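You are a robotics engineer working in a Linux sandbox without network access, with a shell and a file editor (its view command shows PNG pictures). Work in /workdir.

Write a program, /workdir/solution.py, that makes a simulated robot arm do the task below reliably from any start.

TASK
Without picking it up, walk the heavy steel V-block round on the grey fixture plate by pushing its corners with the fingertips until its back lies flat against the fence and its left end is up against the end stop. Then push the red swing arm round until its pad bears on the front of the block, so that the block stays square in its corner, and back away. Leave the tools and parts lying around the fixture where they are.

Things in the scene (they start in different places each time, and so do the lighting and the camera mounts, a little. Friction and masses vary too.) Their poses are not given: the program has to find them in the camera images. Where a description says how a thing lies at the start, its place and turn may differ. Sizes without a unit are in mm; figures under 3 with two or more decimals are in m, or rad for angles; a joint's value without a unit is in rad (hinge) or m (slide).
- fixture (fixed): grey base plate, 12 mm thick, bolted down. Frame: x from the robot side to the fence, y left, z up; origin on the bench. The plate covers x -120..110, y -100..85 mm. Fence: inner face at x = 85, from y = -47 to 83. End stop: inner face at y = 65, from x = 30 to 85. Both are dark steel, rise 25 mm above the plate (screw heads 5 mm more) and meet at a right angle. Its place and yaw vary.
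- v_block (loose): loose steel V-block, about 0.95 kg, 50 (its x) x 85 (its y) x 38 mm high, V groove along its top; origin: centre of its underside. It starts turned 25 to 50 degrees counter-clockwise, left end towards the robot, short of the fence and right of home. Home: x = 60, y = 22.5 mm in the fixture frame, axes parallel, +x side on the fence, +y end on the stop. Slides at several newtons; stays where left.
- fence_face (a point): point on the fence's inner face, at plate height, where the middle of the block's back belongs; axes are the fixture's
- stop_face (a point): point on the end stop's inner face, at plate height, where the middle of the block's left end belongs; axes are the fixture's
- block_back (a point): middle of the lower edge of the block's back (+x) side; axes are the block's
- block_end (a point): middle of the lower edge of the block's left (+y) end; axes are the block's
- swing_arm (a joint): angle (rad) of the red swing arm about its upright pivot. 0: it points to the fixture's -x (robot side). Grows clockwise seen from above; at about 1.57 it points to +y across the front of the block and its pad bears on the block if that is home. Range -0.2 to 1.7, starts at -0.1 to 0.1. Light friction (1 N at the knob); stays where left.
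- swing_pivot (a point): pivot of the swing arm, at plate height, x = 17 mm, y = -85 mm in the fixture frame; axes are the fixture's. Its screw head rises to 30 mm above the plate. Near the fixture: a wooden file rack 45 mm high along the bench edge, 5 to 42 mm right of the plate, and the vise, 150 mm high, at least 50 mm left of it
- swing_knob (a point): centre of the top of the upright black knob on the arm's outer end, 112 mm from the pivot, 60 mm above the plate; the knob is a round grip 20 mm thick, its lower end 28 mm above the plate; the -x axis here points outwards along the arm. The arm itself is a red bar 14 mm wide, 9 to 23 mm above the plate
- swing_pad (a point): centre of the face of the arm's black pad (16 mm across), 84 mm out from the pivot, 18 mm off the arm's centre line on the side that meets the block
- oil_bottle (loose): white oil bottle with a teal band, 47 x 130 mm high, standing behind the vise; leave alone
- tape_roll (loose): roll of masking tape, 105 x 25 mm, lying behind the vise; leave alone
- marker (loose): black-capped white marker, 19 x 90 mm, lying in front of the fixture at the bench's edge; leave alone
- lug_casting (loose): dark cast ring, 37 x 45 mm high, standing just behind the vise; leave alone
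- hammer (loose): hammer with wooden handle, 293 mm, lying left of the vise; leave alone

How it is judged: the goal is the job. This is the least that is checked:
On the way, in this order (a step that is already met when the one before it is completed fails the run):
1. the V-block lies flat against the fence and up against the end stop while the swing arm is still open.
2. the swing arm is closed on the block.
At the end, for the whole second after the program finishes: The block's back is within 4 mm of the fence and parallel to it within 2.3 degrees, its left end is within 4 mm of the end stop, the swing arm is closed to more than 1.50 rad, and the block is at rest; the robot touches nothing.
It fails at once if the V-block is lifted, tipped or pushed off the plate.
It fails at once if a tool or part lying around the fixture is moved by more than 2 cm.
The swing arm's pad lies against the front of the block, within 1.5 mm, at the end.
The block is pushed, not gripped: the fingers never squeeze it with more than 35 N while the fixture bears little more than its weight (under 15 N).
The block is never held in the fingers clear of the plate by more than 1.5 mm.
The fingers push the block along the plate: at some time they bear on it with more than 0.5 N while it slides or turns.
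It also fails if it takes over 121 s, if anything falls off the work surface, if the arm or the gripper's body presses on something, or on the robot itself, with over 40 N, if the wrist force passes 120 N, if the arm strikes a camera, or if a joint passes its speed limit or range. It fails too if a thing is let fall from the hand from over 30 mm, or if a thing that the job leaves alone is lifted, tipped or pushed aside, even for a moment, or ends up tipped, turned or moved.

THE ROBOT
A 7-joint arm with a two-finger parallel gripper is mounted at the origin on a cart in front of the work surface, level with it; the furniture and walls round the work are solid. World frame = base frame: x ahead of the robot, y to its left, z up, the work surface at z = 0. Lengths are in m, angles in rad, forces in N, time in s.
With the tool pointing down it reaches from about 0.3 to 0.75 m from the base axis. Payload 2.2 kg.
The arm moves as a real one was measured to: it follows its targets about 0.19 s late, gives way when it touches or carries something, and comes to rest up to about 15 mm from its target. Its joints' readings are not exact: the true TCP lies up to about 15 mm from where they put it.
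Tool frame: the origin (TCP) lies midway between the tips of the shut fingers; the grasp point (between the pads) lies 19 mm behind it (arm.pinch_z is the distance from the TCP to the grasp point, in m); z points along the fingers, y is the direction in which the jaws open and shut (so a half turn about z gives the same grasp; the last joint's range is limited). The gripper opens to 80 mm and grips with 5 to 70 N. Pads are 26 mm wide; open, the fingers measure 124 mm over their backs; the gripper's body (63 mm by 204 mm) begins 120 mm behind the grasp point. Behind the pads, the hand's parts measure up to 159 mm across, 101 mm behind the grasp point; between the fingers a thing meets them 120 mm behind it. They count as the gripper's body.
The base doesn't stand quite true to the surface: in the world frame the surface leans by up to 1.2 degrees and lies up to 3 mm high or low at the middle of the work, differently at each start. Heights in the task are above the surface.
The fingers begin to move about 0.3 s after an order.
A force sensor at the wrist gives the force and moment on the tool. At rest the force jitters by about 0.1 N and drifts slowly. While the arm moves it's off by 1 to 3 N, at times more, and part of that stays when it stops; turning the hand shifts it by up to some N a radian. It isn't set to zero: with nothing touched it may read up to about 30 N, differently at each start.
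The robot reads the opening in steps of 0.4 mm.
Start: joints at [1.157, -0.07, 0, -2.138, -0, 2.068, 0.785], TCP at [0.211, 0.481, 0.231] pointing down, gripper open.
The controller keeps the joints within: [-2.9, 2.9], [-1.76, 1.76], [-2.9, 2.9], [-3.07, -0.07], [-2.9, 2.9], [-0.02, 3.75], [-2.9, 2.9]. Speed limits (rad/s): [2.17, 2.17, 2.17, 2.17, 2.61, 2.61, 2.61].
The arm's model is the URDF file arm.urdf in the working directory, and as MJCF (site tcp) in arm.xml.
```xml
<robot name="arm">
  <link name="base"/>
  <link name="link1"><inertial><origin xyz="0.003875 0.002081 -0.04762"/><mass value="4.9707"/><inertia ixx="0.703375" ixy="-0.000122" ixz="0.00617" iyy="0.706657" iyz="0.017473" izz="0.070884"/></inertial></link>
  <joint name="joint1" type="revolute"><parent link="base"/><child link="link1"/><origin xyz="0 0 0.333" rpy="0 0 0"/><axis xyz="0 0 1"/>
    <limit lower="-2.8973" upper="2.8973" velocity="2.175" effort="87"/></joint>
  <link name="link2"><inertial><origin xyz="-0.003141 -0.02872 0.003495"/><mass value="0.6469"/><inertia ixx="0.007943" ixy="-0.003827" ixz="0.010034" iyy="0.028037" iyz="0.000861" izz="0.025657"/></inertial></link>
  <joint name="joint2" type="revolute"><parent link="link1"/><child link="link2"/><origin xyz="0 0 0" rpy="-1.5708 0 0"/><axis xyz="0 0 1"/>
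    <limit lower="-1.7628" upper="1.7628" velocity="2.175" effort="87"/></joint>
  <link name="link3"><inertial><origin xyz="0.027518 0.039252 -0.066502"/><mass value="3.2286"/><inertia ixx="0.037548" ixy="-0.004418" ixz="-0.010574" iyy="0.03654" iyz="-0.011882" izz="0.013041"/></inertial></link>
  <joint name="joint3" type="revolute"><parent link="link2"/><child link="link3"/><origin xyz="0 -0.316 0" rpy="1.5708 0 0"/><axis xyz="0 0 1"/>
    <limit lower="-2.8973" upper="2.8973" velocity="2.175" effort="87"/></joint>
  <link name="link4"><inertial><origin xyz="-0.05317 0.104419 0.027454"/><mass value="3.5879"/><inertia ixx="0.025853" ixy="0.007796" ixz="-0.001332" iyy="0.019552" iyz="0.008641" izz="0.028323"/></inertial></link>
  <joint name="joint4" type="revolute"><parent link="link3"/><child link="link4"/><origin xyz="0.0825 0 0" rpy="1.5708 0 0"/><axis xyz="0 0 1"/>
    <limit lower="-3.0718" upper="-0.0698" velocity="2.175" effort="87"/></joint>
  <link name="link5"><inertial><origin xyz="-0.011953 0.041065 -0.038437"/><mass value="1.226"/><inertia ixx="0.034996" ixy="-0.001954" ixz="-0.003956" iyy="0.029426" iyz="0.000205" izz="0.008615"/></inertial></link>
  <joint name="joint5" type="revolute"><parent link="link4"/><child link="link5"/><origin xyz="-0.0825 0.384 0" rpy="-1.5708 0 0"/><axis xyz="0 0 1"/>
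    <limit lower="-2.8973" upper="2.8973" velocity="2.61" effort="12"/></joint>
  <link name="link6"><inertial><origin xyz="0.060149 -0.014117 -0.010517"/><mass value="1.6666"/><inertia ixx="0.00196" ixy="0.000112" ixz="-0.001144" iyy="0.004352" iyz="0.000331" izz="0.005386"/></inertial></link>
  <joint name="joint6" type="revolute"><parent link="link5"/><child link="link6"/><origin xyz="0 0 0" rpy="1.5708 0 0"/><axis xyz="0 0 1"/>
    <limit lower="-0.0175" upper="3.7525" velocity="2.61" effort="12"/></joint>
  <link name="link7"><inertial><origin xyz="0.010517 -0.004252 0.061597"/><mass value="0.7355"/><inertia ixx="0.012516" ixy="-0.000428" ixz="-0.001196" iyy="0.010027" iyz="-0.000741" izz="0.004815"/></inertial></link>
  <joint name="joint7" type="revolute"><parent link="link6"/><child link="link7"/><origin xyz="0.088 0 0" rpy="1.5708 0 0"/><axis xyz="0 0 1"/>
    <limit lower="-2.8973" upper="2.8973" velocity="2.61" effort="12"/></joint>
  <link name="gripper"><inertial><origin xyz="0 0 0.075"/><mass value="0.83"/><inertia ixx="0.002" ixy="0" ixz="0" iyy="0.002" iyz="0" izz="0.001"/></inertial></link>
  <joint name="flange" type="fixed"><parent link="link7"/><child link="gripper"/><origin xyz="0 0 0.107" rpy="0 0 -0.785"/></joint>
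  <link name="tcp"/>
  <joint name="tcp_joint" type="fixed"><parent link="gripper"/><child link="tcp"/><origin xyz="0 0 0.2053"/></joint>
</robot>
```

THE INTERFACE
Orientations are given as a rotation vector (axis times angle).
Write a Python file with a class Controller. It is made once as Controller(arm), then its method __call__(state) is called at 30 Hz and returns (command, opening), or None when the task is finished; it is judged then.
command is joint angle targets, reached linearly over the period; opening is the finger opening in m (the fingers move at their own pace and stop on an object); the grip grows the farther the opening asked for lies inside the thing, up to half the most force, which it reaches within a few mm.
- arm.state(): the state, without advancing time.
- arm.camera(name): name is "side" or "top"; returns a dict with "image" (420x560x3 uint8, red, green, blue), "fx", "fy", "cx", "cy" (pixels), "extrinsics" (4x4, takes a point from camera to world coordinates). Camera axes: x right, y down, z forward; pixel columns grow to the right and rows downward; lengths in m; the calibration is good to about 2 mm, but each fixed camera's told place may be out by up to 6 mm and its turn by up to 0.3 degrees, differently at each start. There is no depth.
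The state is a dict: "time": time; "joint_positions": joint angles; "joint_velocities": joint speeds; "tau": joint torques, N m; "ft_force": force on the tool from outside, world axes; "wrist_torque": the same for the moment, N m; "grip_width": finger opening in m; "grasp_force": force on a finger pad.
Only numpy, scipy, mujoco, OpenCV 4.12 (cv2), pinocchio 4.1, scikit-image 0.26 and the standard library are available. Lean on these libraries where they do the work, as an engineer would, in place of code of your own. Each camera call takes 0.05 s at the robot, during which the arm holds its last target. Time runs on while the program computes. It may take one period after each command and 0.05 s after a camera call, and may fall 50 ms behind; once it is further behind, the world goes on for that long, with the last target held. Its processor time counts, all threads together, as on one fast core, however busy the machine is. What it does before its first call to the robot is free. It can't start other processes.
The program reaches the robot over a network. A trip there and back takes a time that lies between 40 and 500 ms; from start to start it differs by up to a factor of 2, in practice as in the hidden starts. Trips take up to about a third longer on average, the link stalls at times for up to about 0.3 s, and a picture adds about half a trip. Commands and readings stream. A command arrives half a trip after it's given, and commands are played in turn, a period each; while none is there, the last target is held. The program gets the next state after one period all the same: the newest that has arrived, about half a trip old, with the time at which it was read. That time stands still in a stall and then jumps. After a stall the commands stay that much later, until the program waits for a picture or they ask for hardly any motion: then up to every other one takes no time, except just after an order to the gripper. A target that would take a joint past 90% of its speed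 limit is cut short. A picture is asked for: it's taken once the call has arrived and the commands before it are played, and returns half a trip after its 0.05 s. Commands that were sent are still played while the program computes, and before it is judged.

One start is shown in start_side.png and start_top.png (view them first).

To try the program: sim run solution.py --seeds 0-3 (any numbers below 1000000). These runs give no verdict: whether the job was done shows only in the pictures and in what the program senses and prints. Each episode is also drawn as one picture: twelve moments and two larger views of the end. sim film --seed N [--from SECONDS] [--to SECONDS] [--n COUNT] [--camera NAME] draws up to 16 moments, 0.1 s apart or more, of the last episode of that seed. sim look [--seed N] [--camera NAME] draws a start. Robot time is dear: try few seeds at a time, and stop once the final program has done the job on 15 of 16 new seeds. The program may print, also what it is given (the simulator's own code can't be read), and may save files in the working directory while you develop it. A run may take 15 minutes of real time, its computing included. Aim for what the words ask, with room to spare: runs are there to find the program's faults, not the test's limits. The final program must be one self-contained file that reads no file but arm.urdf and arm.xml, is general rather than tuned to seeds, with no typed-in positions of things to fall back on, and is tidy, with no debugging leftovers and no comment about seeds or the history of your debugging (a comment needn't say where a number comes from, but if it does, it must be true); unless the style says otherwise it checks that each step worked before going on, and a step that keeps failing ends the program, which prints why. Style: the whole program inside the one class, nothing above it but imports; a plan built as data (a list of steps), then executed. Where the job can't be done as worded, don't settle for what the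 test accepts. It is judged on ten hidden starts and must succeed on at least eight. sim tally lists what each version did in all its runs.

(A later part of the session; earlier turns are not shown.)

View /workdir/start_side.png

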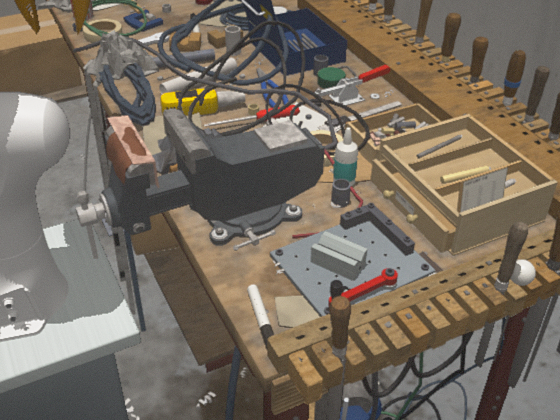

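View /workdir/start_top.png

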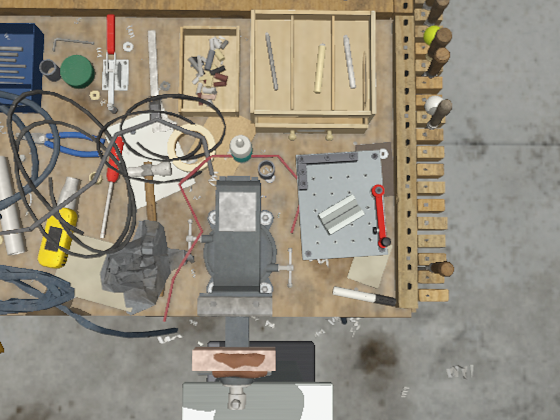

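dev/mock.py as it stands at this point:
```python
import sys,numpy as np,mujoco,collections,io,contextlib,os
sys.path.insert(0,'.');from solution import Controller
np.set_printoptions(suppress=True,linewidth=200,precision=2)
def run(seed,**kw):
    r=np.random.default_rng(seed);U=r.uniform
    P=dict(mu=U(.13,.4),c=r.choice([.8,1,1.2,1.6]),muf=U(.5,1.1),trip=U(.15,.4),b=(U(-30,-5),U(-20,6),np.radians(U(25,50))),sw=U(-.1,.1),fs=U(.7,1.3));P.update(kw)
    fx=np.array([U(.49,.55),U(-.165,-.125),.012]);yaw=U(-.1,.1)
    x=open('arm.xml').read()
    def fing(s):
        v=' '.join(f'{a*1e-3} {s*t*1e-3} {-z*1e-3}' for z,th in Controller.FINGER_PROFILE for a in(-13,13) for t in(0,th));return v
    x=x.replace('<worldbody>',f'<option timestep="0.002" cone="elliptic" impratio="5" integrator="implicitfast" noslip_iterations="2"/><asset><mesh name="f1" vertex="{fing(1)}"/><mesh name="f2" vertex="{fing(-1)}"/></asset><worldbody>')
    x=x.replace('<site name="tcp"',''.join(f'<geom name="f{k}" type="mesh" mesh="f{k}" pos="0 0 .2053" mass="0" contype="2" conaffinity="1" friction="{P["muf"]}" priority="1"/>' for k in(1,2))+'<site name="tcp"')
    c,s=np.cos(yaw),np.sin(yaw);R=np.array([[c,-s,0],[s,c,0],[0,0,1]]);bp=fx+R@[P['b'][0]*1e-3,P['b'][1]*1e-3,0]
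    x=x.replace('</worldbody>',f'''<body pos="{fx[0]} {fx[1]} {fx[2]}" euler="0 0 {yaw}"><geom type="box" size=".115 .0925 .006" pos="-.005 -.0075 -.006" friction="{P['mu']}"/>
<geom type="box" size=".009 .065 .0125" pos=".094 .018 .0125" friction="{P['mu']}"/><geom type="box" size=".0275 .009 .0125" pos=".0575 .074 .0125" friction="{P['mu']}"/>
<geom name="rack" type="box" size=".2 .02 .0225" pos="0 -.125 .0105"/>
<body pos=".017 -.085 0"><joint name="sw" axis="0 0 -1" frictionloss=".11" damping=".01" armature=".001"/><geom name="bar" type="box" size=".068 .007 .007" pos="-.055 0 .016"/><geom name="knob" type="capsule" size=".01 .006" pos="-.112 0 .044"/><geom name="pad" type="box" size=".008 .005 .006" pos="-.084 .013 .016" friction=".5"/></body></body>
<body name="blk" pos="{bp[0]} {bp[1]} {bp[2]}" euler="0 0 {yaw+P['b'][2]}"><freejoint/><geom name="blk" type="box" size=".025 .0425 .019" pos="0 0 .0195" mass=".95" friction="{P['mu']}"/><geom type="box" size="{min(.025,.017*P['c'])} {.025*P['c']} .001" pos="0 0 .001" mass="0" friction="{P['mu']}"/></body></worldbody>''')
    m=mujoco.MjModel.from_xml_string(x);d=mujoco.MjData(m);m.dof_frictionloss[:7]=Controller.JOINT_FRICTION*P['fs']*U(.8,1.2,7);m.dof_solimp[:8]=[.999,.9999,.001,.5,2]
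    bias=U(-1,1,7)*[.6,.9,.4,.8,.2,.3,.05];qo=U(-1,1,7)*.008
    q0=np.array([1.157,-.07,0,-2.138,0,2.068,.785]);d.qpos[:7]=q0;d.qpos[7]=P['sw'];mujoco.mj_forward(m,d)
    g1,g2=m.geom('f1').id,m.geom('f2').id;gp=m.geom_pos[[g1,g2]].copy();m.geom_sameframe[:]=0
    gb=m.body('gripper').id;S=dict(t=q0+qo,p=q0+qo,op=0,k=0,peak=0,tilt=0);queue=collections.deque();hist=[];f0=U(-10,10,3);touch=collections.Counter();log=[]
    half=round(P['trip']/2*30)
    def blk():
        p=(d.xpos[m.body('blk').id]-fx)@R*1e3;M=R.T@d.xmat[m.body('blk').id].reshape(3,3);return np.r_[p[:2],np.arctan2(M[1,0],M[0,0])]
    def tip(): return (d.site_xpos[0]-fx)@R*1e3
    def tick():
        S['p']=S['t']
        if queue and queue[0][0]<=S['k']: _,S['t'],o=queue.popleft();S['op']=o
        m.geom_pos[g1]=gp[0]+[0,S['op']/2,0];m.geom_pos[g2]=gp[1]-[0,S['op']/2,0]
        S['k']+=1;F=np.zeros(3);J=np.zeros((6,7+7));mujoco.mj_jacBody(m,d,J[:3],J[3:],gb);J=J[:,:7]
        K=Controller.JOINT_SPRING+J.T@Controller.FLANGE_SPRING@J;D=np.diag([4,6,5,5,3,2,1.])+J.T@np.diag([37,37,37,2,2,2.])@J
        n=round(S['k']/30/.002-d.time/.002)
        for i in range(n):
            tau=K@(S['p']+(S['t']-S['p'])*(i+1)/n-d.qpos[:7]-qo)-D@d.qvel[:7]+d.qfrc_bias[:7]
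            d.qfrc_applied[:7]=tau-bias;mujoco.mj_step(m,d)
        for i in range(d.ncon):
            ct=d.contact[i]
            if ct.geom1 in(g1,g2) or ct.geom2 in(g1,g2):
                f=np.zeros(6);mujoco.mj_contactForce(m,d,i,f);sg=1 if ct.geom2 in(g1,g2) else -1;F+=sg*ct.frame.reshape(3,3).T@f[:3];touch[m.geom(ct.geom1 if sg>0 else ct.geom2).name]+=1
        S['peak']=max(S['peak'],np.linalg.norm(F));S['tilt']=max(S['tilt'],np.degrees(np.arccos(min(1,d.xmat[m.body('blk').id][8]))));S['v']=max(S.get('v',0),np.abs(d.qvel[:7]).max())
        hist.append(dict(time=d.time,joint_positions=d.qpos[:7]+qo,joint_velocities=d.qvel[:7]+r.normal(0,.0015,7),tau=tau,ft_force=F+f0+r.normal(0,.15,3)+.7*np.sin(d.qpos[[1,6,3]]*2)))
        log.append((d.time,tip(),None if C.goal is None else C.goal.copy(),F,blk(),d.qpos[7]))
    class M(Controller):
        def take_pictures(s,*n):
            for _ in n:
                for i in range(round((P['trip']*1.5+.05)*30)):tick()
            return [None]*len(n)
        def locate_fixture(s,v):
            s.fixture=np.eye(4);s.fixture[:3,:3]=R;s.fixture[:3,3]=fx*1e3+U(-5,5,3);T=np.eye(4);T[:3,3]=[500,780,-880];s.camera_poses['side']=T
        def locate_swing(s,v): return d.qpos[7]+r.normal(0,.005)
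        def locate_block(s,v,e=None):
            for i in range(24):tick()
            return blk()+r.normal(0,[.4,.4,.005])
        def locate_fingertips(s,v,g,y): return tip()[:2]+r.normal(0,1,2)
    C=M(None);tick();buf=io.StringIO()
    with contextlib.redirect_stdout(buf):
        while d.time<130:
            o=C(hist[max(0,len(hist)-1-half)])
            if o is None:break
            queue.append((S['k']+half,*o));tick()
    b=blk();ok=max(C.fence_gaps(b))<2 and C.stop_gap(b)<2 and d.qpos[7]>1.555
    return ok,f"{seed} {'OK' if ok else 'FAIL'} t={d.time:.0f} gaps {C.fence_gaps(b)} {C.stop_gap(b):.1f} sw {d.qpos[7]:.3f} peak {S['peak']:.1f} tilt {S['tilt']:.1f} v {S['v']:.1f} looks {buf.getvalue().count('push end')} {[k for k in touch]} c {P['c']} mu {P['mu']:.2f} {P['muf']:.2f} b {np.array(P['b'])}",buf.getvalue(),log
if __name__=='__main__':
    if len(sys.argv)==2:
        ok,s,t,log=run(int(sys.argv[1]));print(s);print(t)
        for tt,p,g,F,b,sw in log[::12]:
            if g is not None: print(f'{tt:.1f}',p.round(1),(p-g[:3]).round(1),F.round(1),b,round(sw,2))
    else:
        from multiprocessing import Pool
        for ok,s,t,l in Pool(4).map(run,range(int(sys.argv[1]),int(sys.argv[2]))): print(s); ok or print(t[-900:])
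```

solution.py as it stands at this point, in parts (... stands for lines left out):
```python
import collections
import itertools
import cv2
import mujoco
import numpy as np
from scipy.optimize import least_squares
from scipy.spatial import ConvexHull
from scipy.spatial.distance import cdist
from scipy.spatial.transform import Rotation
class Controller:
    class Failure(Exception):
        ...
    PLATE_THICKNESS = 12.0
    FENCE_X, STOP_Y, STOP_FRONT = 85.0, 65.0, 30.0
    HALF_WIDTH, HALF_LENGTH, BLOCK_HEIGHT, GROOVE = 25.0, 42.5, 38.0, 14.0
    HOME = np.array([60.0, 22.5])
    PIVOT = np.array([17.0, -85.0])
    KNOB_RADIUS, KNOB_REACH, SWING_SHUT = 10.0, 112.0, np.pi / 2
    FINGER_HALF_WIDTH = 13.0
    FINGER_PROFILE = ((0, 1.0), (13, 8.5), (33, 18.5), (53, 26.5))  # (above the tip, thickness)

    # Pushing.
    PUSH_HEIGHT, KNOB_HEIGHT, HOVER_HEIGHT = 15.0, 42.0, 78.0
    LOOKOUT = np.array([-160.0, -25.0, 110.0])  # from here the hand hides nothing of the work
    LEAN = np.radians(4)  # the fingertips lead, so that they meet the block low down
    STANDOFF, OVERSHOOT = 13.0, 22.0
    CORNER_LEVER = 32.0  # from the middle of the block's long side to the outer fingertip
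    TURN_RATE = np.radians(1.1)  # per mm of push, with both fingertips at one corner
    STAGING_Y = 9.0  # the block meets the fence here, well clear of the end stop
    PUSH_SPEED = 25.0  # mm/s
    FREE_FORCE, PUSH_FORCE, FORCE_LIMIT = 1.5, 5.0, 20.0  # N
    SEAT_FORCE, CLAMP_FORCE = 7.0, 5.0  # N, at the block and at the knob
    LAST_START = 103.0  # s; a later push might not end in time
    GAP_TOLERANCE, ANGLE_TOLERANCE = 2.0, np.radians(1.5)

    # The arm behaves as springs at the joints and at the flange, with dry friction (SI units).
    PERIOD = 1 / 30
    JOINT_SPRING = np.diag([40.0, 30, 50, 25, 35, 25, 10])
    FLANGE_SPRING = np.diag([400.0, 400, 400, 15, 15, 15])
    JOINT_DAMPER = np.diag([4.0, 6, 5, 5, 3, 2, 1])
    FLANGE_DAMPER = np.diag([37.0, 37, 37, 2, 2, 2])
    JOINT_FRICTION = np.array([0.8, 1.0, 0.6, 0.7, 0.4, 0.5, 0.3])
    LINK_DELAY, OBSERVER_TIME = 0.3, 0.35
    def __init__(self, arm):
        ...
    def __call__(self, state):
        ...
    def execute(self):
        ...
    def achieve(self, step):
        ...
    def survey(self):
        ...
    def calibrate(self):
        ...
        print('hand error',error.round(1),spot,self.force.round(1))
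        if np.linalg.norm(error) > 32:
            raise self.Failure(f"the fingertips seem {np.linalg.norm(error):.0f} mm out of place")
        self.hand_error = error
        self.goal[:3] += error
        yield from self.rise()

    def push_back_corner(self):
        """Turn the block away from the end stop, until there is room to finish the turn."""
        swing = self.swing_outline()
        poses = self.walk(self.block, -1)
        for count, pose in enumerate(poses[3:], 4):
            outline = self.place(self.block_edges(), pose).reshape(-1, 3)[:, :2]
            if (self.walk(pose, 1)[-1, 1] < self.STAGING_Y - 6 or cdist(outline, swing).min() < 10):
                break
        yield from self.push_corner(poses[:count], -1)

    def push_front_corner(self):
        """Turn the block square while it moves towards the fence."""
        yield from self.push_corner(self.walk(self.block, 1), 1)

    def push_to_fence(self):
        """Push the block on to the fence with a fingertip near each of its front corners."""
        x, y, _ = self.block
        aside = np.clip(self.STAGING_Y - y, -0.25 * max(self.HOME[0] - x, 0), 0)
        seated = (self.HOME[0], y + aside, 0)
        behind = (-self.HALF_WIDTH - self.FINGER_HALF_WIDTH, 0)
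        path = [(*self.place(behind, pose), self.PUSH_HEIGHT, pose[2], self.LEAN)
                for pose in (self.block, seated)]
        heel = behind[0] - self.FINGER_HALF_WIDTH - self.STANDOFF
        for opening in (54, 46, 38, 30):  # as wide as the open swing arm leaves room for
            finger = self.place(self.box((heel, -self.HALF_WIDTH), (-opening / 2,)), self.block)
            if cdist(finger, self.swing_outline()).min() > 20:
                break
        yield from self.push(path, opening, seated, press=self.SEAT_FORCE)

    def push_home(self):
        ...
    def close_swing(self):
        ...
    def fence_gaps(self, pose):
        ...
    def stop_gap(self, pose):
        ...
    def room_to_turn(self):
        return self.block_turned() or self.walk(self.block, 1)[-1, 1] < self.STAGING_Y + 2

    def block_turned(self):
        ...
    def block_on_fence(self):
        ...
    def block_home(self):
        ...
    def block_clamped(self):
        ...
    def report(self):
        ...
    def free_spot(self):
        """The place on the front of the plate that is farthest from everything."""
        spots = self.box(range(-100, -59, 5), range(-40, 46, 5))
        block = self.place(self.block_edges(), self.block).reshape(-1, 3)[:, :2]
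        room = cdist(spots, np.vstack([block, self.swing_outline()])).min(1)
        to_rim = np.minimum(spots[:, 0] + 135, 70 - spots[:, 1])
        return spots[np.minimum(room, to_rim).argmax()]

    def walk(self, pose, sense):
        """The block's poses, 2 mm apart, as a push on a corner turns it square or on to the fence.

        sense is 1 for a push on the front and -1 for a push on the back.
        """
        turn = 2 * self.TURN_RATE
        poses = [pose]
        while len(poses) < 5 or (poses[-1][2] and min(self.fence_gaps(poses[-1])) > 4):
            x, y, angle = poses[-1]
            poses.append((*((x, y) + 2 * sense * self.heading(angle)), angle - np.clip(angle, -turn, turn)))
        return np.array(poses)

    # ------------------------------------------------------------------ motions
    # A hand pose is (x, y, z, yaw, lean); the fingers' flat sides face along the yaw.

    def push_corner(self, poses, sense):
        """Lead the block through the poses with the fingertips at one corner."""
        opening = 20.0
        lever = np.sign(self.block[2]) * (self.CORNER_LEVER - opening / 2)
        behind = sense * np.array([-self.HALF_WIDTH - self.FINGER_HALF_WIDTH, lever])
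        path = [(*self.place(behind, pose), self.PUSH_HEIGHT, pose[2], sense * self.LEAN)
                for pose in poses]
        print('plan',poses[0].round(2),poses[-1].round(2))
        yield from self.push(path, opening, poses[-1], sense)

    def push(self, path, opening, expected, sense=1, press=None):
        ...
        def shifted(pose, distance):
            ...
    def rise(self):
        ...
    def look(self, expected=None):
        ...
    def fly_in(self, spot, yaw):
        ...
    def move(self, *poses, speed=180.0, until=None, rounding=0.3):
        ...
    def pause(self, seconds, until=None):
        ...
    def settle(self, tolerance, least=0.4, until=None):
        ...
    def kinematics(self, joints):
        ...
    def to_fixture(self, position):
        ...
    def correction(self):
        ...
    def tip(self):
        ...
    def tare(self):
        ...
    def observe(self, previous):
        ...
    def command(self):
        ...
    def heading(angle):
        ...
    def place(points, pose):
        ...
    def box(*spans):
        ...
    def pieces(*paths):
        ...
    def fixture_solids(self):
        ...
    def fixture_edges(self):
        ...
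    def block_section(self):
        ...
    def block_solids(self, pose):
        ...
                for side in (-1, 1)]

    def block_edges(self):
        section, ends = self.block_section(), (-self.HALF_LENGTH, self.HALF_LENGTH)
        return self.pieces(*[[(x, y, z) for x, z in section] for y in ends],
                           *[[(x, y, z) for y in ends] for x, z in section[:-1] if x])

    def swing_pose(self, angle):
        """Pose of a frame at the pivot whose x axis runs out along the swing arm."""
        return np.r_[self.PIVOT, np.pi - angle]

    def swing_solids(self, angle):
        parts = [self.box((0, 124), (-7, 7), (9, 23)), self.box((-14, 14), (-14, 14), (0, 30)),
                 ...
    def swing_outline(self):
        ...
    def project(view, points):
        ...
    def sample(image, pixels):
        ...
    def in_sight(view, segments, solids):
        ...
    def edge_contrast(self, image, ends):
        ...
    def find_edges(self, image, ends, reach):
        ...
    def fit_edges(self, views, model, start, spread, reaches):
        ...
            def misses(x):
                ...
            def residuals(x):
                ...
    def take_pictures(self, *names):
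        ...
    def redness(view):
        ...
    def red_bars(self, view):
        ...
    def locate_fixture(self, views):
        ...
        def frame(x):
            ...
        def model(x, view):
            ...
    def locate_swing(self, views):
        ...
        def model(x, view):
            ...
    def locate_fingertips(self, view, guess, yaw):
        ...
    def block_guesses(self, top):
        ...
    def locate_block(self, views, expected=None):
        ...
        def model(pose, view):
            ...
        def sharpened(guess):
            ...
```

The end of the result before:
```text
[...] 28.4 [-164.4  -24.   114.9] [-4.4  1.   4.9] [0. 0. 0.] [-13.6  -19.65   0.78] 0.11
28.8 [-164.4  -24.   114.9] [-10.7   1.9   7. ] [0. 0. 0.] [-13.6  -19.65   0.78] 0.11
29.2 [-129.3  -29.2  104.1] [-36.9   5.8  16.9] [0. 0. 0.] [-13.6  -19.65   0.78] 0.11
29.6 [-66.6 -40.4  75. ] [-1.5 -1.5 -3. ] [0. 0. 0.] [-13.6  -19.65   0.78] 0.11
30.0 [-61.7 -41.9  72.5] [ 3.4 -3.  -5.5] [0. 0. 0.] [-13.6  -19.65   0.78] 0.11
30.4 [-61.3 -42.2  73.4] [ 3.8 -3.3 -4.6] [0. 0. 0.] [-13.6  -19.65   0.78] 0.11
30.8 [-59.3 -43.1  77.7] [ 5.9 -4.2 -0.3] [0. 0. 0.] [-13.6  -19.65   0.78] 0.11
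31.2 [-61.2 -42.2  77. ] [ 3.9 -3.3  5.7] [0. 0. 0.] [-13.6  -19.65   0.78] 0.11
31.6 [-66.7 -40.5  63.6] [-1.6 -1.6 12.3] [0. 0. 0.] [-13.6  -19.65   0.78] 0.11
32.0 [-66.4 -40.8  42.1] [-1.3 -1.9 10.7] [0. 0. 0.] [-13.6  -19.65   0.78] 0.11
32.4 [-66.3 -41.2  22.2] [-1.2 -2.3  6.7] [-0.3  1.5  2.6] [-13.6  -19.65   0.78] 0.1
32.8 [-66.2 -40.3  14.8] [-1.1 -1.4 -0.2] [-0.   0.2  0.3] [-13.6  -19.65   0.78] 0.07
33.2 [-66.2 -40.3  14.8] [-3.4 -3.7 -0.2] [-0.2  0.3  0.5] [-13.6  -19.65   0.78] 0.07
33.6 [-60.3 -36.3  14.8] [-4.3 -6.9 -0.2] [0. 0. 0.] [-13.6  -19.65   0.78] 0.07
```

```bash
cd /workdir; python - <<'E'
import re
s=open('solution.py').read()
def cut(a,b,new):
    global s
    i=s.index(a);j=s.index(b,i);s=s[:i]+new+s[j:]
def rep(a,b):
    global s
    assert a in s,a
    s=s.replace(a,b)
cut("    CORNER_LEVER =","    STAGING_Y",'''    CORNER_LEVER = 32.0  # from the middle of the block's long side to the outer fingertip
    CORNER_OPENINGS, FRONT_OPENINGS = (20, 14, 8, 2), (54, 46, 38, 30)
    TURN_RATE = np.radians(0.05)  # per mm of push and per mm of lever
''')
rep("STANDOFF, OVERSHOOT = 13.0","STANDOFF, OVERSHOOT = 11.0")
cut("    def push_back_corner","    def push_to_fence",'''    def push_back_corner(self):
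        """Turn the block away from the end stop, until there is room to finish the turn."""
        opening = self.CORNER_OPENINGS[0]
        poses = self.walk(self.block, opening, -1)
        for count, pose in enumerate(poses[3:], 4):
            if (self.turn_ends_at(pose) < self.STAGING_Y - 6
                    or cdist(self.block_outline(pose), self.swing_outline()).min() < 12):
                break
        yield from self.push_corner(poses[:count], opening, -1)

    def push_front_corner(self):
        """Turn the block square while it moves towards the fence."""
        opening = self.widest_opening(self.CORNER_OPENINGS, self.corner_offset)
        yield from self.push_corner(self.walk(self.block, opening, 1), opening, 1)

''')
cut("        heel = behind","        yield from self.push(path, opening, seated","        opening = self.widest_opening(self.FRONT_OPENINGS, lambda opening: 0)\n")
rep("self.walk(self.block, 1)[-1, 1] < self.STAGING_Y + 2","self.turn_ends_at(self.block) < self.STAGING_Y + 2")
rep('''        block = self.place(self.block_edges(), self.block).reshape(-1, 3)[:, :2]
        room = cdist(spots, np.vstack([block, self.swing_outline()])).min(1)
''','''        room = cdist(spots, np.vstack([self.block_outline(self.block), self.swing_outline()])).min(1)
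''')
rep('''    def swing_pose(''','''    def block_outline(self, pose):
        return self.place(self.block_edges(), pose).reshape(-1, 3)[:, :2]

    def swing_pose(''')
rep('''    def walk(self, pose, sense):''','''    def corner_offset(self, opening):
        """From the middle of the block's front to the hand, for a push on the trailing corner."""
        return np.copysign(self.CORNER_LEVER - opening / 2, self.block[2])

    def widest_opening(self, openings, offset):
        """The first opening at which the fingers, set down before the block, miss the swing arm."""
        along = -self.HALF_WIDTH - np.linspace(0, self.STANDOFF + 2 * self.FINGER_HALF_WIDTH, 8)
        for opening in openings:
            tips = self.place(self.box(along, (offset(opening) - opening / 2,)), self.block)
            if cdist(tips, self.swing_outline()).min() > 17:
                break
        return opening

    def turn_ends_at(self, pose):
        """How far left the block would be after turning it square by its front corner."""
        return self.walk(pose, self.CORNER_OPENINGS[0], 1)[-1, 1]

    def walk(self, pose, opening, sense):''')
rep("turn = 2 * self.TURN_RATE","turn = 2 * self.TURN_RATE * abs(self.corner_offset(opening))")
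rep('''    def push_corner(self, poses, sense):''','''    def push_corner(self, poses, opening, sense):''')
cut("        opening = 20.0\n","        path = [(*self.place(behind, pose), self.PUSH_HEIGHT, pose[2], sense","        behind = sense * np.array([-self.HALF_WIDTH - self.FINGER_HALF_WIDTH, self.corner_offset(opening)])\n")
s=re.sub(r"\n *print\((?:'|round).*","",s)
open('solution.py','w').write(s)
m=open('dev/mock.py').read()
m=m.replace("looks {buf.getvalue().count('push end')}","mishaps {buf.getvalue().count(', try')}")
open('dev/mock.py','w').write(m)
E
export OMP_NUM_THREADS=1; python dev/mock.py 0 240 | awk '!/ OK /||/pad|bar|rack|mishaps [1-9]|t=(9|1)/{print} /OK/{n++} END{print n}'; cat solution.py
```

```text
240
import collections
import itertools

import cv2
import mujoco
import numpy as np
from scipy.optimize import least_squares
from scipy.spatial import ConvexHull
from scipy.spatial.distance import cdist
from scipy.spatial.transform import Rotation


class Controller:
    class Failure(Exception):
        """One try at a step has failed; the message says why."""

    # Lengths are in mm. Places are in the fixture's frame, with z = 0 on top of the plate.
    PLATE_THICKNESS = 12.0
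    FENCE_X, STOP_Y, STOP_FRONT = 85.0, 65.0, 30.0
    HALF_WIDTH, HALF_LENGTH, BLOCK_HEIGHT, GROOVE = 25.0, 42.5, 38.0, 14.0
    HOME = np.array([60.0, 22.5])
    PIVOT = np.array([17.0, -85.0])
    KNOB_RADIUS, KNOB_REACH, SWING_SHUT = 10.0, 112.0, np.pi / 2
    FINGER_HALF_WIDTH = 13.0
    FINGER_PROFILE = ((0, 1.0), (13, 8.5), (33, 18.5), (53, 26.5))  # (above the tip, thickness)

    # Pushing.
    PUSH_HEIGHT, KNOB_HEIGHT, HOVER_HEIGHT = 15.0, 42.0, 78.0
    LOOKOUT = np.array([-160.0, -25.0, 110.0])  # from here the hand hides nothing of the work
    LEAN = np.radians(4)  # the fingertips lead, so that they meet the block low down
    STANDOFF, OVERSHOOT = 11.0, 22.0
    CORNER_LEVER = 32.0  # from the middle of the block's long side to the outer fingertip
    CORNER_OPENINGS, FRONT_OPENINGS = (20, 14, 8, 2), (54, 46, 38, 30)
    TURN_RATE = np.radians(0.05)  # per mm of push and per mm of lever
    STAGING_Y = 9.0  # the block meets the fence here, well clear of the end stop
    PUSH_SPEED = 25.0  # mm/s
    FREE_FORCE, PUSH_FORCE, FORCE_LIMIT = 1.5, 5.0, 20.0  # N
    SEAT_FORCE, CLAMP_FORCE = 7.0, 5.0  # N, at the block and at the knob
    LAST_START = 103.0  # s; a later push might not end in time
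    GAP_TOLERANCE, ANGLE_TOLERANCE = 2.0, np.radians(1.5)

    # The arm behaves as springs at the joints and at the flange, with dry friction (SI units).
    PERIOD = 1 / 30
    JOINT_SPRING = np.diag([40.0, 30, 50, 25, 35, 25, 10])
    FLANGE_SPRING = np.diag([400.0, 400, 400, 15, 15, 15])
    JOINT_DAMPER = np.diag([4.0, 6, 5, 5, 3, 2, 1])
    FLANGE_DAMPER = np.diag([37.0, 37, 37, 2, 2, 2])
    JOINT_FRICTION = np.array([0.8, 1.0, 0.6, 0.7, 0.4, 0.5, 0.3])
    LINK_DELAY, OBSERVER_TIME = 0.3, 0.35

    def __init__(self, arm):
        self.arm = arm
        self.model = mujoco.MjModel.from_xml_path("arm.xml")
        self.data = mujoco.MjData(self.model)
        self.state = None
        self.fixture, self.camera_poses = None, {}
        self.block = self.swing = self.hand_error = None
        self.pressed = False
        self.goal = self.joints = None
        self.opening, self.firmness = 0.0, self.FREE_FORCE
        self.force_zero = self.force = self.contact = np.zeros(3)
        self.load = np.zeros(7)
        self.slip = collections.deque([np.zeros(7)], round(self.LINK_DELAY / self.PERIOD))
        self.plan = [
            dict(name="find the fixture", act=self.survey,
                 done=lambda: self.block is not None, tries=3),
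            dict(name="calibrate the hand", act=self.calibrate,
                 done=lambda: self.hand_error is not None, tries=2),
            dict(name="turn the block by its back corner", act=self.push_back_corner,
                 done=self.room_to_turn, tries=2),
            dict(name="turn the block by its front corner", act=self.push_front_corner,
                 done=self.block_turned, tries=3),
            dict(name="push the block to the fence", act=self.push_to_fence,
                 done=self.block_on_fence, tries=3),
            dict(name="push the block to the end stop", act=self.push_home,
                 done=self.block_home, tries=4),
            dict(name="close the swing arm", act=self.close_swing, done=self.block_clamped, tries=3),
        ]
        self.program = self.execute()

    def __call__(self, state):
        previous, self.state = self.state, state
        if previous is None:
            self.joints, self.force_zero = np.array(state["joint_positions"]), np.array(state["ft_force"])
        else:
            self.observe(previous)
        try:
            next(self.program)
        except StopIteration:
            return None
        return self.command(), self.opening * 1e-3

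    # ------------------------------------------------------------------ the plan's steps

    def execute(self):
        """Carry out the plan; end with the reason if a step keeps failing."""
        for step in self.plan:
            try:
                yield from self.achieve(step)
            except self.Failure as failure:
                print(f"gave up: could not {step['name']}: {failure}")
                return
            print(f"{self.state['time']:5.1f} s  {step['name']}: done; {self.report()}")

    def achieve(self, step):
        """Repeat a step until its check holds. After a mishap, get clear and look again."""
        tries, trouble = 0, None
        while not step["done"]():
            if tries == step["tries"]:
                raise self.Failure(f"after {tries} tries, {trouble or self.report()}")
            if self.state["time"] > self.LAST_START:
                raise self.Failure(f"out of time; {trouble or self.report()}")
            tries, trouble = tries + 1, None
            try:
                yield from step["act"]()
            except self.Failure as failure:
                trouble = failure
                print(f"{step['name']}, try {tries}: {failure}")
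                yield from self.pause(0.2) if self.goal is None else self.look()

    def survey(self):
        views = self.take_pictures("top", "side")
        self.locate_fixture(views)
        self.swing = self.locate_swing(views)
        self.block = self.locate_block(views)
        yield

    def calibrate(self):
        """Find where the fingertips really are: touch the plate and see where they stand."""
        spot = self.free_spot()
        eye = np.linalg.inv(self.camera_poses["side"])[:3, 3]
        yaw = np.arctan2(*(spot - eye[:2])[::-1])
        if self.goal is None:
            yield from self.fly_in(spot, yaw)
        yield from self.move([*spot, self.HOVER_HEIGHT, yaw, 0])
        yield from self.move([*spot, 26, yaw, 0], speed=80)
        yield from self.settle(4)
        self.tare()
        touched = yield from self.move([*spot, -28, yaw, 0], speed=16, until=lambda: self.force[2] > 3)
        if not touched:
            raise self.Failure("the fingertips did not meet the plate")
        yield from self.pause(0.4)
        view, = self.take_pictures("side")
        yield from self.pause(0.3)
        read = self.tip()
        error = np.r_[self.locate_fingertips(view, read[:2], yaw), 0] - read
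        if np.linalg.norm(error) > 32:
            raise self.Failure(f"the fingertips seem {np.linalg.norm(error):.0f} mm out of place")
        self.hand_error = error
        self.goal[:3] += error
        yield from self.rise()

    def push_back_corner(self):
        """Turn the block away from the end stop, until there is room to finish the turn."""
        opening = self.CORNER_OPENINGS[0]
        poses = self.walk(self.block, opening, -1)
        for count, pose in enumerate(poses[3:], 4):
            if (self.turn_ends_at(pose) < self.STAGING_Y - 6
                    or cdist(self.block_outline(pose), self.swing_outline()).min() < 12):
                break
        yield from self.push_corner(poses[:count], opening, -1)

    def push_front_corner(self):
        """Turn the block square while it moves towards the fence."""
        opening = self.widest_opening(self.CORNER_OPENINGS, self.corner_offset)
        yield from self.push_corner(self.walk(self.block, opening, 1), opening, 1)

    def push_to_fence(self):
        """Push the block on to the fence with a fingertip near each of its front corners."""
        x, y, _ = self.block
        aside = np.clip(self.STAGING_Y - y, -0.25 * max(self.HOME[0] - x, 0), 0)
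        seated = (self.HOME[0], y + aside, 0)
        behind = (-self.HALF_WIDTH - self.FINGER_HALF_WIDTH, 0)
        path = [(*self.place(behind, pose), self.PUSH_HEIGHT, pose[2], self.LEAN)
                for pose in (self.block, seated)]
        opening = self.widest_opening(self.FRONT_OPENINGS, lambda opening: 0)
        yield from self.push(path, opening, seated, press=self.SEAT_FORCE)

    def push_home(self):
        """Slide the block along the fence to the end stop; seat it anew if it has left the fence."""
        if max(self.fence_gaps(self.block)) > 5 or self.stop_gap(self.block) < self.GAP_TOLERANCE:
            yield from self.push_to_fence()
            return
        behind = -self.HALF_LENGTH - self.FINGER_HALF_WIDTH
        # Pushing ahead of the middle, and a little towards the fence, keeps the back on it.
        points = self.place((-6, behind), self.block), self.HOME + (-3, behind)
        path = [(*point, self.PUSH_HEIGHT, np.pi / 2, self.LEAN) for point in points]
        yield from self.push(path, 0.0, (*self.HOME, 0), press=self.SEAT_FORCE)

    def close_swing(self):
        """Push the knob round its arc until the pad bears on the block."""
        behind = (self.KNOB_REACH, self.KNOB_RADIUS + self.FINGER_HALF_WIDTH)
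        path = [(*self.place(behind, self.swing_pose(angle)), self.KNOB_HEIGHT, np.pi / 2 - angle, 0)
                for angle in np.linspace(self.swing, self.SWING_SHUT, 40)]
        yield from self.push(path, 8.0, self.block, press=self.CLAMP_FORCE)

    # ------------------------------------------------------------------ the steps' checks

    def fence_gaps(self, pose):
        """How far the two ends of the block's back are from the fence."""
        back = self.box((self.HALF_WIDTH,), (-self.HALF_LENGTH, self.HALF_LENGTH))
        return self.FENCE_X - self.place(back, pose)[:, 0]

    def stop_gap(self, pose):
        return self.STOP_Y - self.place((0, self.HALF_LENGTH), pose)[1]

    def room_to_turn(self):
        return self.block_turned() or self.turn_ends_at(self.block) < self.STAGING_Y + 2

    def block_turned(self):
        angle = abs(np.degrees(self.block[2]))
        return angle < 12 or (angle < 25 and min(self.fence_gaps(self.block)) < 15)

    def block_on_fence(self):
        return max(self.fence_gaps(self.block)) < 1.5 * self.GAP_TOLERANCE

    def block_home(self):
        return (max(self.fence_gaps(self.block).mean(), abs(self.stop_gap(self.block)))
                < self.GAP_TOLERANCE and abs(self.block[2]) < self.ANGLE_TOLERANCE)

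    def block_clamped(self):
        return self.block_home() and self.pressed and self.swing > self.SWING_SHUT - 0.025

    def report(self):
        if self.block is None:
            return "nothing found yet"
        return (f"block {self.fence_gaps(self.block).mean():.1f} mm from the fence, "
                f"{self.stop_gap(self.block):.1f} mm from the stop, turned "
                f"{np.degrees(self.block[2]):.1f} deg; swing arm at {self.swing:.3f} rad")

    # ------------------------------------------------------------------ push planning

    def free_spot(self):
        """The place on the front of the plate that is farthest from everything."""
        spots = self.box(range(-100, -59, 5), range(-40, 46, 5))
        room = cdist(spots, np.vstack([self.block_outline(self.block), self.swing_outline()])).min(1)
        to_rim = np.minimum(spots[:, 0] + 135, 70 - spots[:, 1])
        return spots[np.minimum(room, to_rim).argmax()]

    def corner_offset(self, opening):
        """From the middle of the block's front to the hand, for a push on the trailing corner."""
        return np.copysign(self.CORNER_LEVER - opening / 2, self.block[2])

    def widest_opening(self, openings, offset):
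        """The first opening at which the fingers, set down before the block, miss the swing arm."""
        along = -self.HALF_WIDTH - np.linspace(0, self.STANDOFF + 2 * self.FINGER_HALF_WIDTH, 8)
        for opening in openings:
            tips = self.place(self.box(along, (offset(opening) - opening / 2,)), self.block)
            if cdist(tips, self.swing_outline()).min() > 17:
                break
        return opening

    def turn_ends_at(self, pose):
        """How far left the block would be after turning it square by its front corner."""
        return self.walk(pose, self.CORNER_OPENINGS[0], 1)[-1, 1]

    def walk(self, pose, opening, sense):
        """The block's poses, 2 mm apart, as a push on a corner turns it square or on to the fence.

        sense is 1 for a push on the front and -1 for a push on the back.
        """
        turn = 2 * self.TURN_RATE * abs(self.corner_offset(opening))
        poses = [pose]
        while len(poses) < 5 or (poses[-1][2] and min(self.fence_gaps(poses[-1])) > 4):
            x, y, angle = poses[-1]
            poses.append((*((x, y) + 2 * sense * self.heading(angle)), angle - np.clip(angle, -turn, turn)))
        return np.array(poses)

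    # ------------------------------------------------------------------ motions
    # A hand pose is (x, y, z, yaw, lean); the fingers' flat sides face along the yaw.

    def push_corner(self, poses, opening, sense):
        """Lead the block through the poses with the fingertips at one corner."""
        behind = sense * np.array([-self.HALF_WIDTH - self.FINGER_HALF_WIDTH, self.corner_offset(opening)])
        path = [(*self.place(behind, pose), self.PUSH_HEIGHT, pose[2], sense * self.LEAN)
                for pose in poses]
        yield from self.push(path, opening, poses[-1], sense)

    def push(self, path, opening, expected, sense=1, press=None):
        """Come down behind the path's start, push along it, let go, and look at the result.

        expected is the block's pose afterwards if all goes well. sense is 1 to push along the
        hand's yaw and -1 against it. With press, the push goes on until it meets that force.
        """
        def shifted(pose, distance):
            return np.r_[pose[:2] + sense * distance * self.heading(pose[3]), pose[2:]]

        start = shifted(path[0], -self.STANDOFF)
        self.opening, self.pressed = opening, False
        yield from self.move([*start[:2], self.HOVER_HEIGHT, *start[3:]])
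        yield from self.settle(4)
        self.tare()
        if (yield from self.move(start, speed=50, until=lambda: self.force[2] > 5)):
            raise self.Failure("the fingers came down on something")
        yield from self.settle(2.5)
        if self.tip()[2] > start[2] + 6:
            raise self.Failure("the fingers did not get down to the work")
        self.tare()
        self.firmness = self.PUSH_FORCE
        jammed = yield from self.move(*path, speed=self.PUSH_SPEED,
                                      until=lambda: np.linalg.norm(self.force) > self.FORCE_LIMIT)
        if press and not jammed:
            ahead = self.fixture[:3, :2] @ self.heading(self.goal[3])
            self.pressed = yield from self.move(shifted(path[-1], self.OVERSHOOT), speed=10,
                                                until=lambda: -self.force @ ahead > press)
        if not jammed:
< truncated lines 308-476 >
...(-120, 85, 0), (-120, -100, 0), (110, -100, 0), (110, -55, 0)],
            [(30, 83, 25), (30, 65, 25), (85, 65, 25), (85, -47, 25), (103, -47, 25),
             (103, 83, 25), (30, 83, 25)],
            [(30, 83, 0), (30, 65, 0), (85, 65, 0), (85, -47, 0), (103, -47, 0)],
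            [(30, 83, 0), (30, 83, 25)], [(103, -47, 0), (103, -47, 25)])

    def block_section(self):
        w, h, g = self.HALF_WIDTH, self.BLOCK_HEIGHT, self.GROOVE
        return [(-w, 0), (-w, h), (-g, h), (0, h - g), (g, h), (w, h), (w, 0), (-w, 0)]

    def block_solids(self, pose):
        half = self.block_section()[:4] + [(0, 0)]
        return [self.place([(side * x, y, z) for x, z in half
                            for y in (-self.HALF_LENGTH, self.HALF_LENGTH)], pose)
                for side in (-1, 1)]

    def block_edges(self):
        section, ends = self.block_section(), (-self.HALF_LENGTH, self.HALF_LENGTH)
        return self.pieces(*[[(x, y, z) for x, z in section] for y in ends],
                           *[[(x, y, z) for y in ends] for x, z in section[:-1] if x])

    def block_outline(self, pose):
        return self.place(self.block_edges(), pose).reshape(-1, 3)[:, :2]

    def swing_pose(self, angle):
        """Pose of a frame at the pivot whose x axis runs out along the swing arm."""
        return np.r_[self.PIVOT, np.pi - angle]

    def swing_solids(self, angle):
        parts = [self.box((0, 124), (-7, 7), (9, 23)), self.box((-14, 14), (-14, 14), (0, 30)),
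                 self.box((102, 122), (-10, 10), (9, 60)), self.box((76, 92), (-18, 0), (8, 24))]
        return [self.place(part, self.swing_pose(angle)) for part in parts]

    def swing_outline(self):
        """Points along the side of the swing arm that faces the block, as it lies now."""
        side = [(0, 0), (0, -14), (14, -7), (76, -7), (76, -18), (92, -18), (92, -7), (124, -12)]
        return self.place(self.pieces(side).reshape(-1, 2), self.swing_pose(self.swing))

    # ------------------------------------------------------------------ vision

    @staticmethod
    def project(view, points):
        """Pixels of points given in the frame that view["pose"] refers to."""
        p = points @ view["pose"][:3, :3].T + view["pose"][:3, 3]
        return p[..., :2] / p[..., 2:] * (view["fx"], view["fy"]) + (view["cx"], view["cy"])

    @staticmethod
    def sample(image, pixels):
        flat = pixels.reshape(len(pixels), -1, 2).astype(np.float32)
        values = cv2.remap(image, flat, None, cv2.INTER_LINEAR, borderMode=cv2.BORDER_REPLICATE)
        return values.reshape(*pixels.shape[:-1], -1)

    @staticmethod
    def in_sight(view, segments, solids):
        """Which segments none of the convex solids hides from the camera."""
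        eye = np.linalg.inv(view["pose"])[:3, 3]
        middles = segments.mean(1)
        seen = np.ones(len(middles), bool)
        for solid in solids:
            planes = ConvexHull(solid).equations
            gap = middles @ planes[:, :3].T + planes[:, 3] + 0.05
            rate = (eye - middles) @ planes[:, :3].T
            cross = -gap / np.where(rate == 0, 1e-9, rate)
            enter = np.where(rate < 0, cross, 0).max(1).clip(0)
            seen &= enter >= np.where(rate >= 0, cross, 1).min(1)
        return seen

    def edge_contrast(self, image, ends):
        """Total contrast across the image segments, for each of many placements of a model."""
        along = ends[..., 1, :] - ends[..., 0, :]
        normal = 1.3 * along[..., ::-1] * (1, -1) / np.linalg.norm(along, axis=-1, keepdims=True)
        step = self.sample(image, ends.mean(-2) + normal) - self.sample(image, ends.mean(-2) - normal)
        return np.sqrt(np.linalg.norm(step, axis=-1)).sum(-1)

    def find_edges(self, image, ends, reach):
        """For each image segment: its normal, a point on the nearby edge, and a 0..1 weight."""
        along = ends[:, 1] - ends[:, 0]
        length = np.linalg.norm(along, axis=1, keepdims=True)
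        normal = along[:, ::-1] * (1, -1) / length
        offsets = np.arange(-reach - 0.5, reach + 0.51, 0.25)
        base = ends[:, :1] + along[:, None] * np.linspace(0.12, 0.88, 6)[:, None]
        profile = self.sample(image, base[:, None] + offsets[:, None, None] * normal[:, None, None])
        profile = profile.mean(2)
        slope = np.linalg.norm(profile[:, 4:] - profile[:, :-4], axis=2)
        offsets = offsets[2:-2]
        peak = np.pad((slope[:, 1:-1] >= slope[:, :-2]) & (slope[:, 1:-1] >= slope[:, 2:]),
                      ((0, 0), (1, 1)))
        quality = peak * slope ** 2 / (slope ** 2 + 0.25 ** 2)
        best = (quality * slope ** 0.5 * np.exp(-2 * (offsets / reach) ** 2)).argmax(1)
        weight = quality[np.arange(len(ends)), best] * (length[:, 0] / 5).clip(0, 1)
        return normal, ends.mean(1) + offsets[best, None] * normal, weight

    def fit_edges(self, views, model, start, spread, reaches):
        """Fit parameters so that a wire model lies on the edges in the pictures.

        model(x, view) gives (view, segments, hiding solids); spread is the prior's deviation
        around start. Returns the parameters and the share of the model that lies on an edge.
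        """
        x = start = np.array(start, float)
        for reach in reaches:
            found = []
            for view in views:
                posed, segments, solids = model(x, view)
                seen = self.in_sight(posed, segments, solids())
                ends = self.project(posed, segments[seen])
                found.append((view, seen, *self.find_edges(view["tone"], ends, reach)))
            weights = np.concatenate([f[-1] for f in found])

            def misses(x):
                out = []
                for view, seen, normal, target, _ in found:
                    posed, segments, _ = model(x, view)
                    out.append(((self.project(posed, segments[seen].mean(1)) - target) * normal).sum(1))
                return np.concatenate(out)

            def residuals(x):
                scale = 0.3 * reach
                miss = misses(x)
                robust = np.sign(miss) * scale * np.sqrt(np.log1p((miss / scale) ** 2))
                return np.r_[robust * weights ** 0.5, 0.7 * (x - start) / spread]

            x = least_squares(residuals, x, x_scale=spread, ftol=1e-4, max_nfev=15).x
        return x, float(np.mean(weights * np.exp(-0.5 * (misses(x) / 0.6) ** 2)))

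    def take_pictures(self, *names):
        views = []
        for name in names:
            view = dict(self.arm.camera(name), name=name)
            view["tone"] = cv2.GaussianBlur(np.sqrt(view["image"].astype(np.float32)), (0, 0), 0.6)
            view["pose"] = self.camera_poses.get(name)
            views.append(view)
        return views

    @staticmethod
    def redness(view):
        r, g, b = view["image"].astype(np.float32).transpose(2, 0, 1)
        return ((r - np.maximum(g, b)) / (r + 10) * 4 - 1.2).clip(0, 1)

    def red_bars(self, view):
        """(centre, direction) in the world of every red thing of the swing arm's size."""
        count, labels = cv2.connectedComponents((self.redness(view) > 0.6).astype(np.uint8))
        eye, axes = view["extrinsics"][:3, 3] * 1e3, view["extrinsics"][:3, :3]
        for label in np.flatnonzero(np.bincount(labels.ravel(), minlength=count)[1:] > 150) + 1:
            v, u = np.nonzero(labels == label)
            rays = np.c_[(u - view["cx"]) / view["fx"], (v - view["cy"]) / view["fy"],
                         np.ones(len(u))] @ axes.T
            points = (eye + rays * (self.PLATE_THICKNESS + 23 - eye[2]) / rays[:, 2:])[:, :2]
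            principal = np.linalg.svd(points - points.mean(0), full_matrices=False)[2]
            length, width = np.ptp(points @ principal.T, axis=0)
            if 100 < length < 160 and width < 40:
                yield points, principal[0] * np.sign(principal[0, 0])

    def locate_fixture(self, views):
        """Find the fixture from its red arm, then fit its pose and each camera's shift."""
        edges = self.fixture_edges()

        def frame(x):
            out = np.eye(4)
            out[:3, :3], out[:3, 3] = Rotation.from_rotvec(x[3:6]).as_matrix(), x[:3]
            return out

        def model(x, view):
            camera = view["extrinsics"].copy()
            camera[:3, 3] = camera[:3, 3] * 1e3 + (x[6:9] if view["name"] == "top" else x[9:12])
            return dict(view, pose=np.linalg.inv(camera) @ frame(x)), edges, self.fixture_solids

        spread = np.array([20, 20, 2, 0.012, 0.012, 0.1] + [5] * 6)
        top, side = views
        fits = []
        for points, inward in self.red_bars(top):
            centre = points.mean(0)
            pivot = centre + inward * (((points - centre) @ inward).max() - 13)
            for yaw in np.arctan2(inward[1], inward[0]) + np.linspace(-0.1, 0.1, 5):
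                origin = self.place(-self.PIVOT, np.r_[pivot, yaw])
                start = np.r_[origin, self.PLATE_THICKNESS, 0, 0, yaw, np.zeros(6)]
                fits.append(self.fit_edges([top], model, start, spread, (4, 2)))
        if not fits:
            raise self.Failure("no red swing arm in the top picture")
        x = max(fits, key=lambda fit: fit[1])[0]
        shifts = self.box(range(-24, 25, 3), range(-24, 25, 3)) @ side["extrinsics"][:3, :2].T
        seen = edges[self.in_sight(model(x, side)[0], edges, self.fixture_solids())]
        ends = np.array([self.project(model(np.r_[x[:9], s], side)[0], seen) for s in shifts])
        x[9:] = shifts[self.edge_contrast(side["tone"], ends).argmax()]
        x, match = self.fit_edges(views, model, x, spread, (3, 2, 1.5))
        if match < 0.4:
            raise self.Failure(f"the fixture's outline is not in the pictures (match {match:.2f})")
        self.fixture = frame(x)
        for view in views:
            view["pose"] = self.camera_poses[view["name"]] = model(x, view)[0]["pose"]

    def locate_swing(self, views):
        """The swing arm's angle."""
        angles = np.arange(-0.2, 1.7, 0.01)
        bar = self.box(range(20, 100, 4), (-5, 0, 5), (23,))
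        bars = np.array([self.place(bar, self.swing_pose(angle)) for angle in angles])
        red = sum(self.sample(self.redness(v), self.project(v, bars)).mean((1, 2)) for v in views)
        if red.max() < 0.4 * len(views):
            raise self.Failure("the swing arm is not in the pictures")
        start = angles[red.argmax()]

        def model(x, view):
            eye = np.linalg.inv(view["pose"])[:2, 3]
            beside = (eye - self.PIVOT) @ self.heading(1.5 * np.pi - start)
            outline = [[(reach, y, 9 if beside / y > 1 else 23) for reach in (24, 98)] for y in (-7, 7)]
            return view, self.place(self.pieces(*outline), self.swing_pose(x[0])), list

        tinted = [dict(view, tone=view["tone"][..., 0] - view["tone"][..., 1]) for view in views]
        return self.fit_edges(tinted, model, [start], np.array([0.1]), (2.5, 1.5))[0][0]

    def locate_fingertips(self, view, guess, yaw):
        """Where the shut fingers stand on the plate, from their ochre silhouette."""
        r, g, b = view["image"].astype(np.float32).transpose(2, 0, 1) + 1
        ochre = (((0.55 - b / r) / 0.2).clip(0, 1) * (g > 0.5 * r)).astype(np.float32)
        step, half, search = 0.5, 50, 64
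        span = np.arange(-half - search, half + search + 1) * step
        grid = self.box(span + guess[0], span + guess[1], (0,)).reshape(len(span), len(span), 3)
        on_plate = self.sample(ochre, self.project(view, grid))[..., 0]
        wedge = self.place([(x, side * thick, z) for z, thick in self.FINGER_PROFILE for side in (-1, 1)
                            for x in (-self.FINGER_HALF_WIDTH, self.FINGER_HALF_WIDTH)], (*guess, yaw))
        eye = np.linalg.inv(view["pose"])[:3, 3]
        shadow = (eye + (wedge - eye) * eye[2] / (eye[2] - wedge[:, 2:]))[:, :2] - guess
        outline = cv2.convexHull(np.round((shadow[:, ::-1] / step + half) * 16).astype(np.int32))
        template = cv2.fillConvexPoly(np.zeros((2 * half + 1,) * 2, np.float32), outline, 1, shift=4)
        _, match, _, (j, i) = cv2.minMaxLoc(cv2.matchTemplate(on_plate, template, cv2.TM_CCOEFF_NORMED))
        if match < 0.75:
            raise self.Failure(f"the fingertips are not in the side picture (match {match:.2f})")
        return guess + (np.array([i, j]) - search) * step

    def block_guesses(self, top):
        """Likely block poses: where the top picture shows a bright land on each side of a groove."""
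        cells = self.box(range(-130, 131, 2), range(-130, 131, 2), (self.BLOCK_HEIGHT,)).reshape(131, 131, 3)
        land, flank = round((self.HALF_WIDTH + self.GROOVE) / 4), round(self.GROOVE / 4)
        guesses = []
        for angle in np.radians(np.arange(-40, 81, 4)):
            points = self.place(cells, (0, 0, angle))
            shade = np.log(self.sample(top["tone"], self.project(top, points)).min(2) + 1)
            shade = cv2.blur(shade, (3, 3))
            lands = np.minimum(np.roll(shade, land, 0), np.roll(shade, -land, 0))
            flanks = np.maximum(np.roll(shade, flank, 0), np.roll(shade, -flank, 0))
            brighter = np.where(lands - flanks < 0.25, lands - flanks, -1).clip(-0.03, 0.03)
            score = cv2.blur(brighter, (round(self.HALF_LENGTH), 1))
            score[(abs(points[..., 0] + 5) > 75) | (abs(points[..., 1] + 5) > 50)] = -1
            guesses.append((score.max(), (*points.reshape(-1, 3)[score.argmax(), :2], angle)))
        distinct = []
        for _, pose in sorted(guesses, reverse=True):
            if all(np.hypot(*np.subtract(pose, other)[:2]) > 12 for other in distinct):
                distinct.append(pose)
        return distinct[:3]

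    def locate_block(self, views, expected=None):
        """The block's pose in the fixture frame."""
        edges = self.block_edges()
        others = self.fixture_solids() + self.swing_solids(self.swing)

        def model(pose, view):
            return view, self.place(edges, pose), lambda: others + self.block_solids(pose)

        def sharpened(guess):
            poses = guess + self.box(range(-8, 9, 2), range(-8, 9, 2), (-0.08, -0.04, 0, 0.04, 0.08))
            contrast = 0
            for view in views:
                seen = edges[self.in_sight(view, self.place(edges, guess), others + self.block_solids(guess))]
                ends = self.project(view, np.array([self.place(seen, pose) for pose in poses]))
                contrast += self.edge_contrast(view["tone"], ends)
            return poses[contrast.argmax()]

        guesses = self.block_guesses(views[0]) + ([] if expected is None else [expected])
        fits = [self.fit_edges(views, model, sharpened(guess), np.array([10, 10, 0.3]), (2.5, 1.5))
                for guess in np.array(guesses)]
        pose, match = max(fits, key=lambda fit: fit[1])
        if match < 0.4:
            raise self.Failure(f"the V-block is not in the pictures (match {match:.2f})")
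        return pose
```

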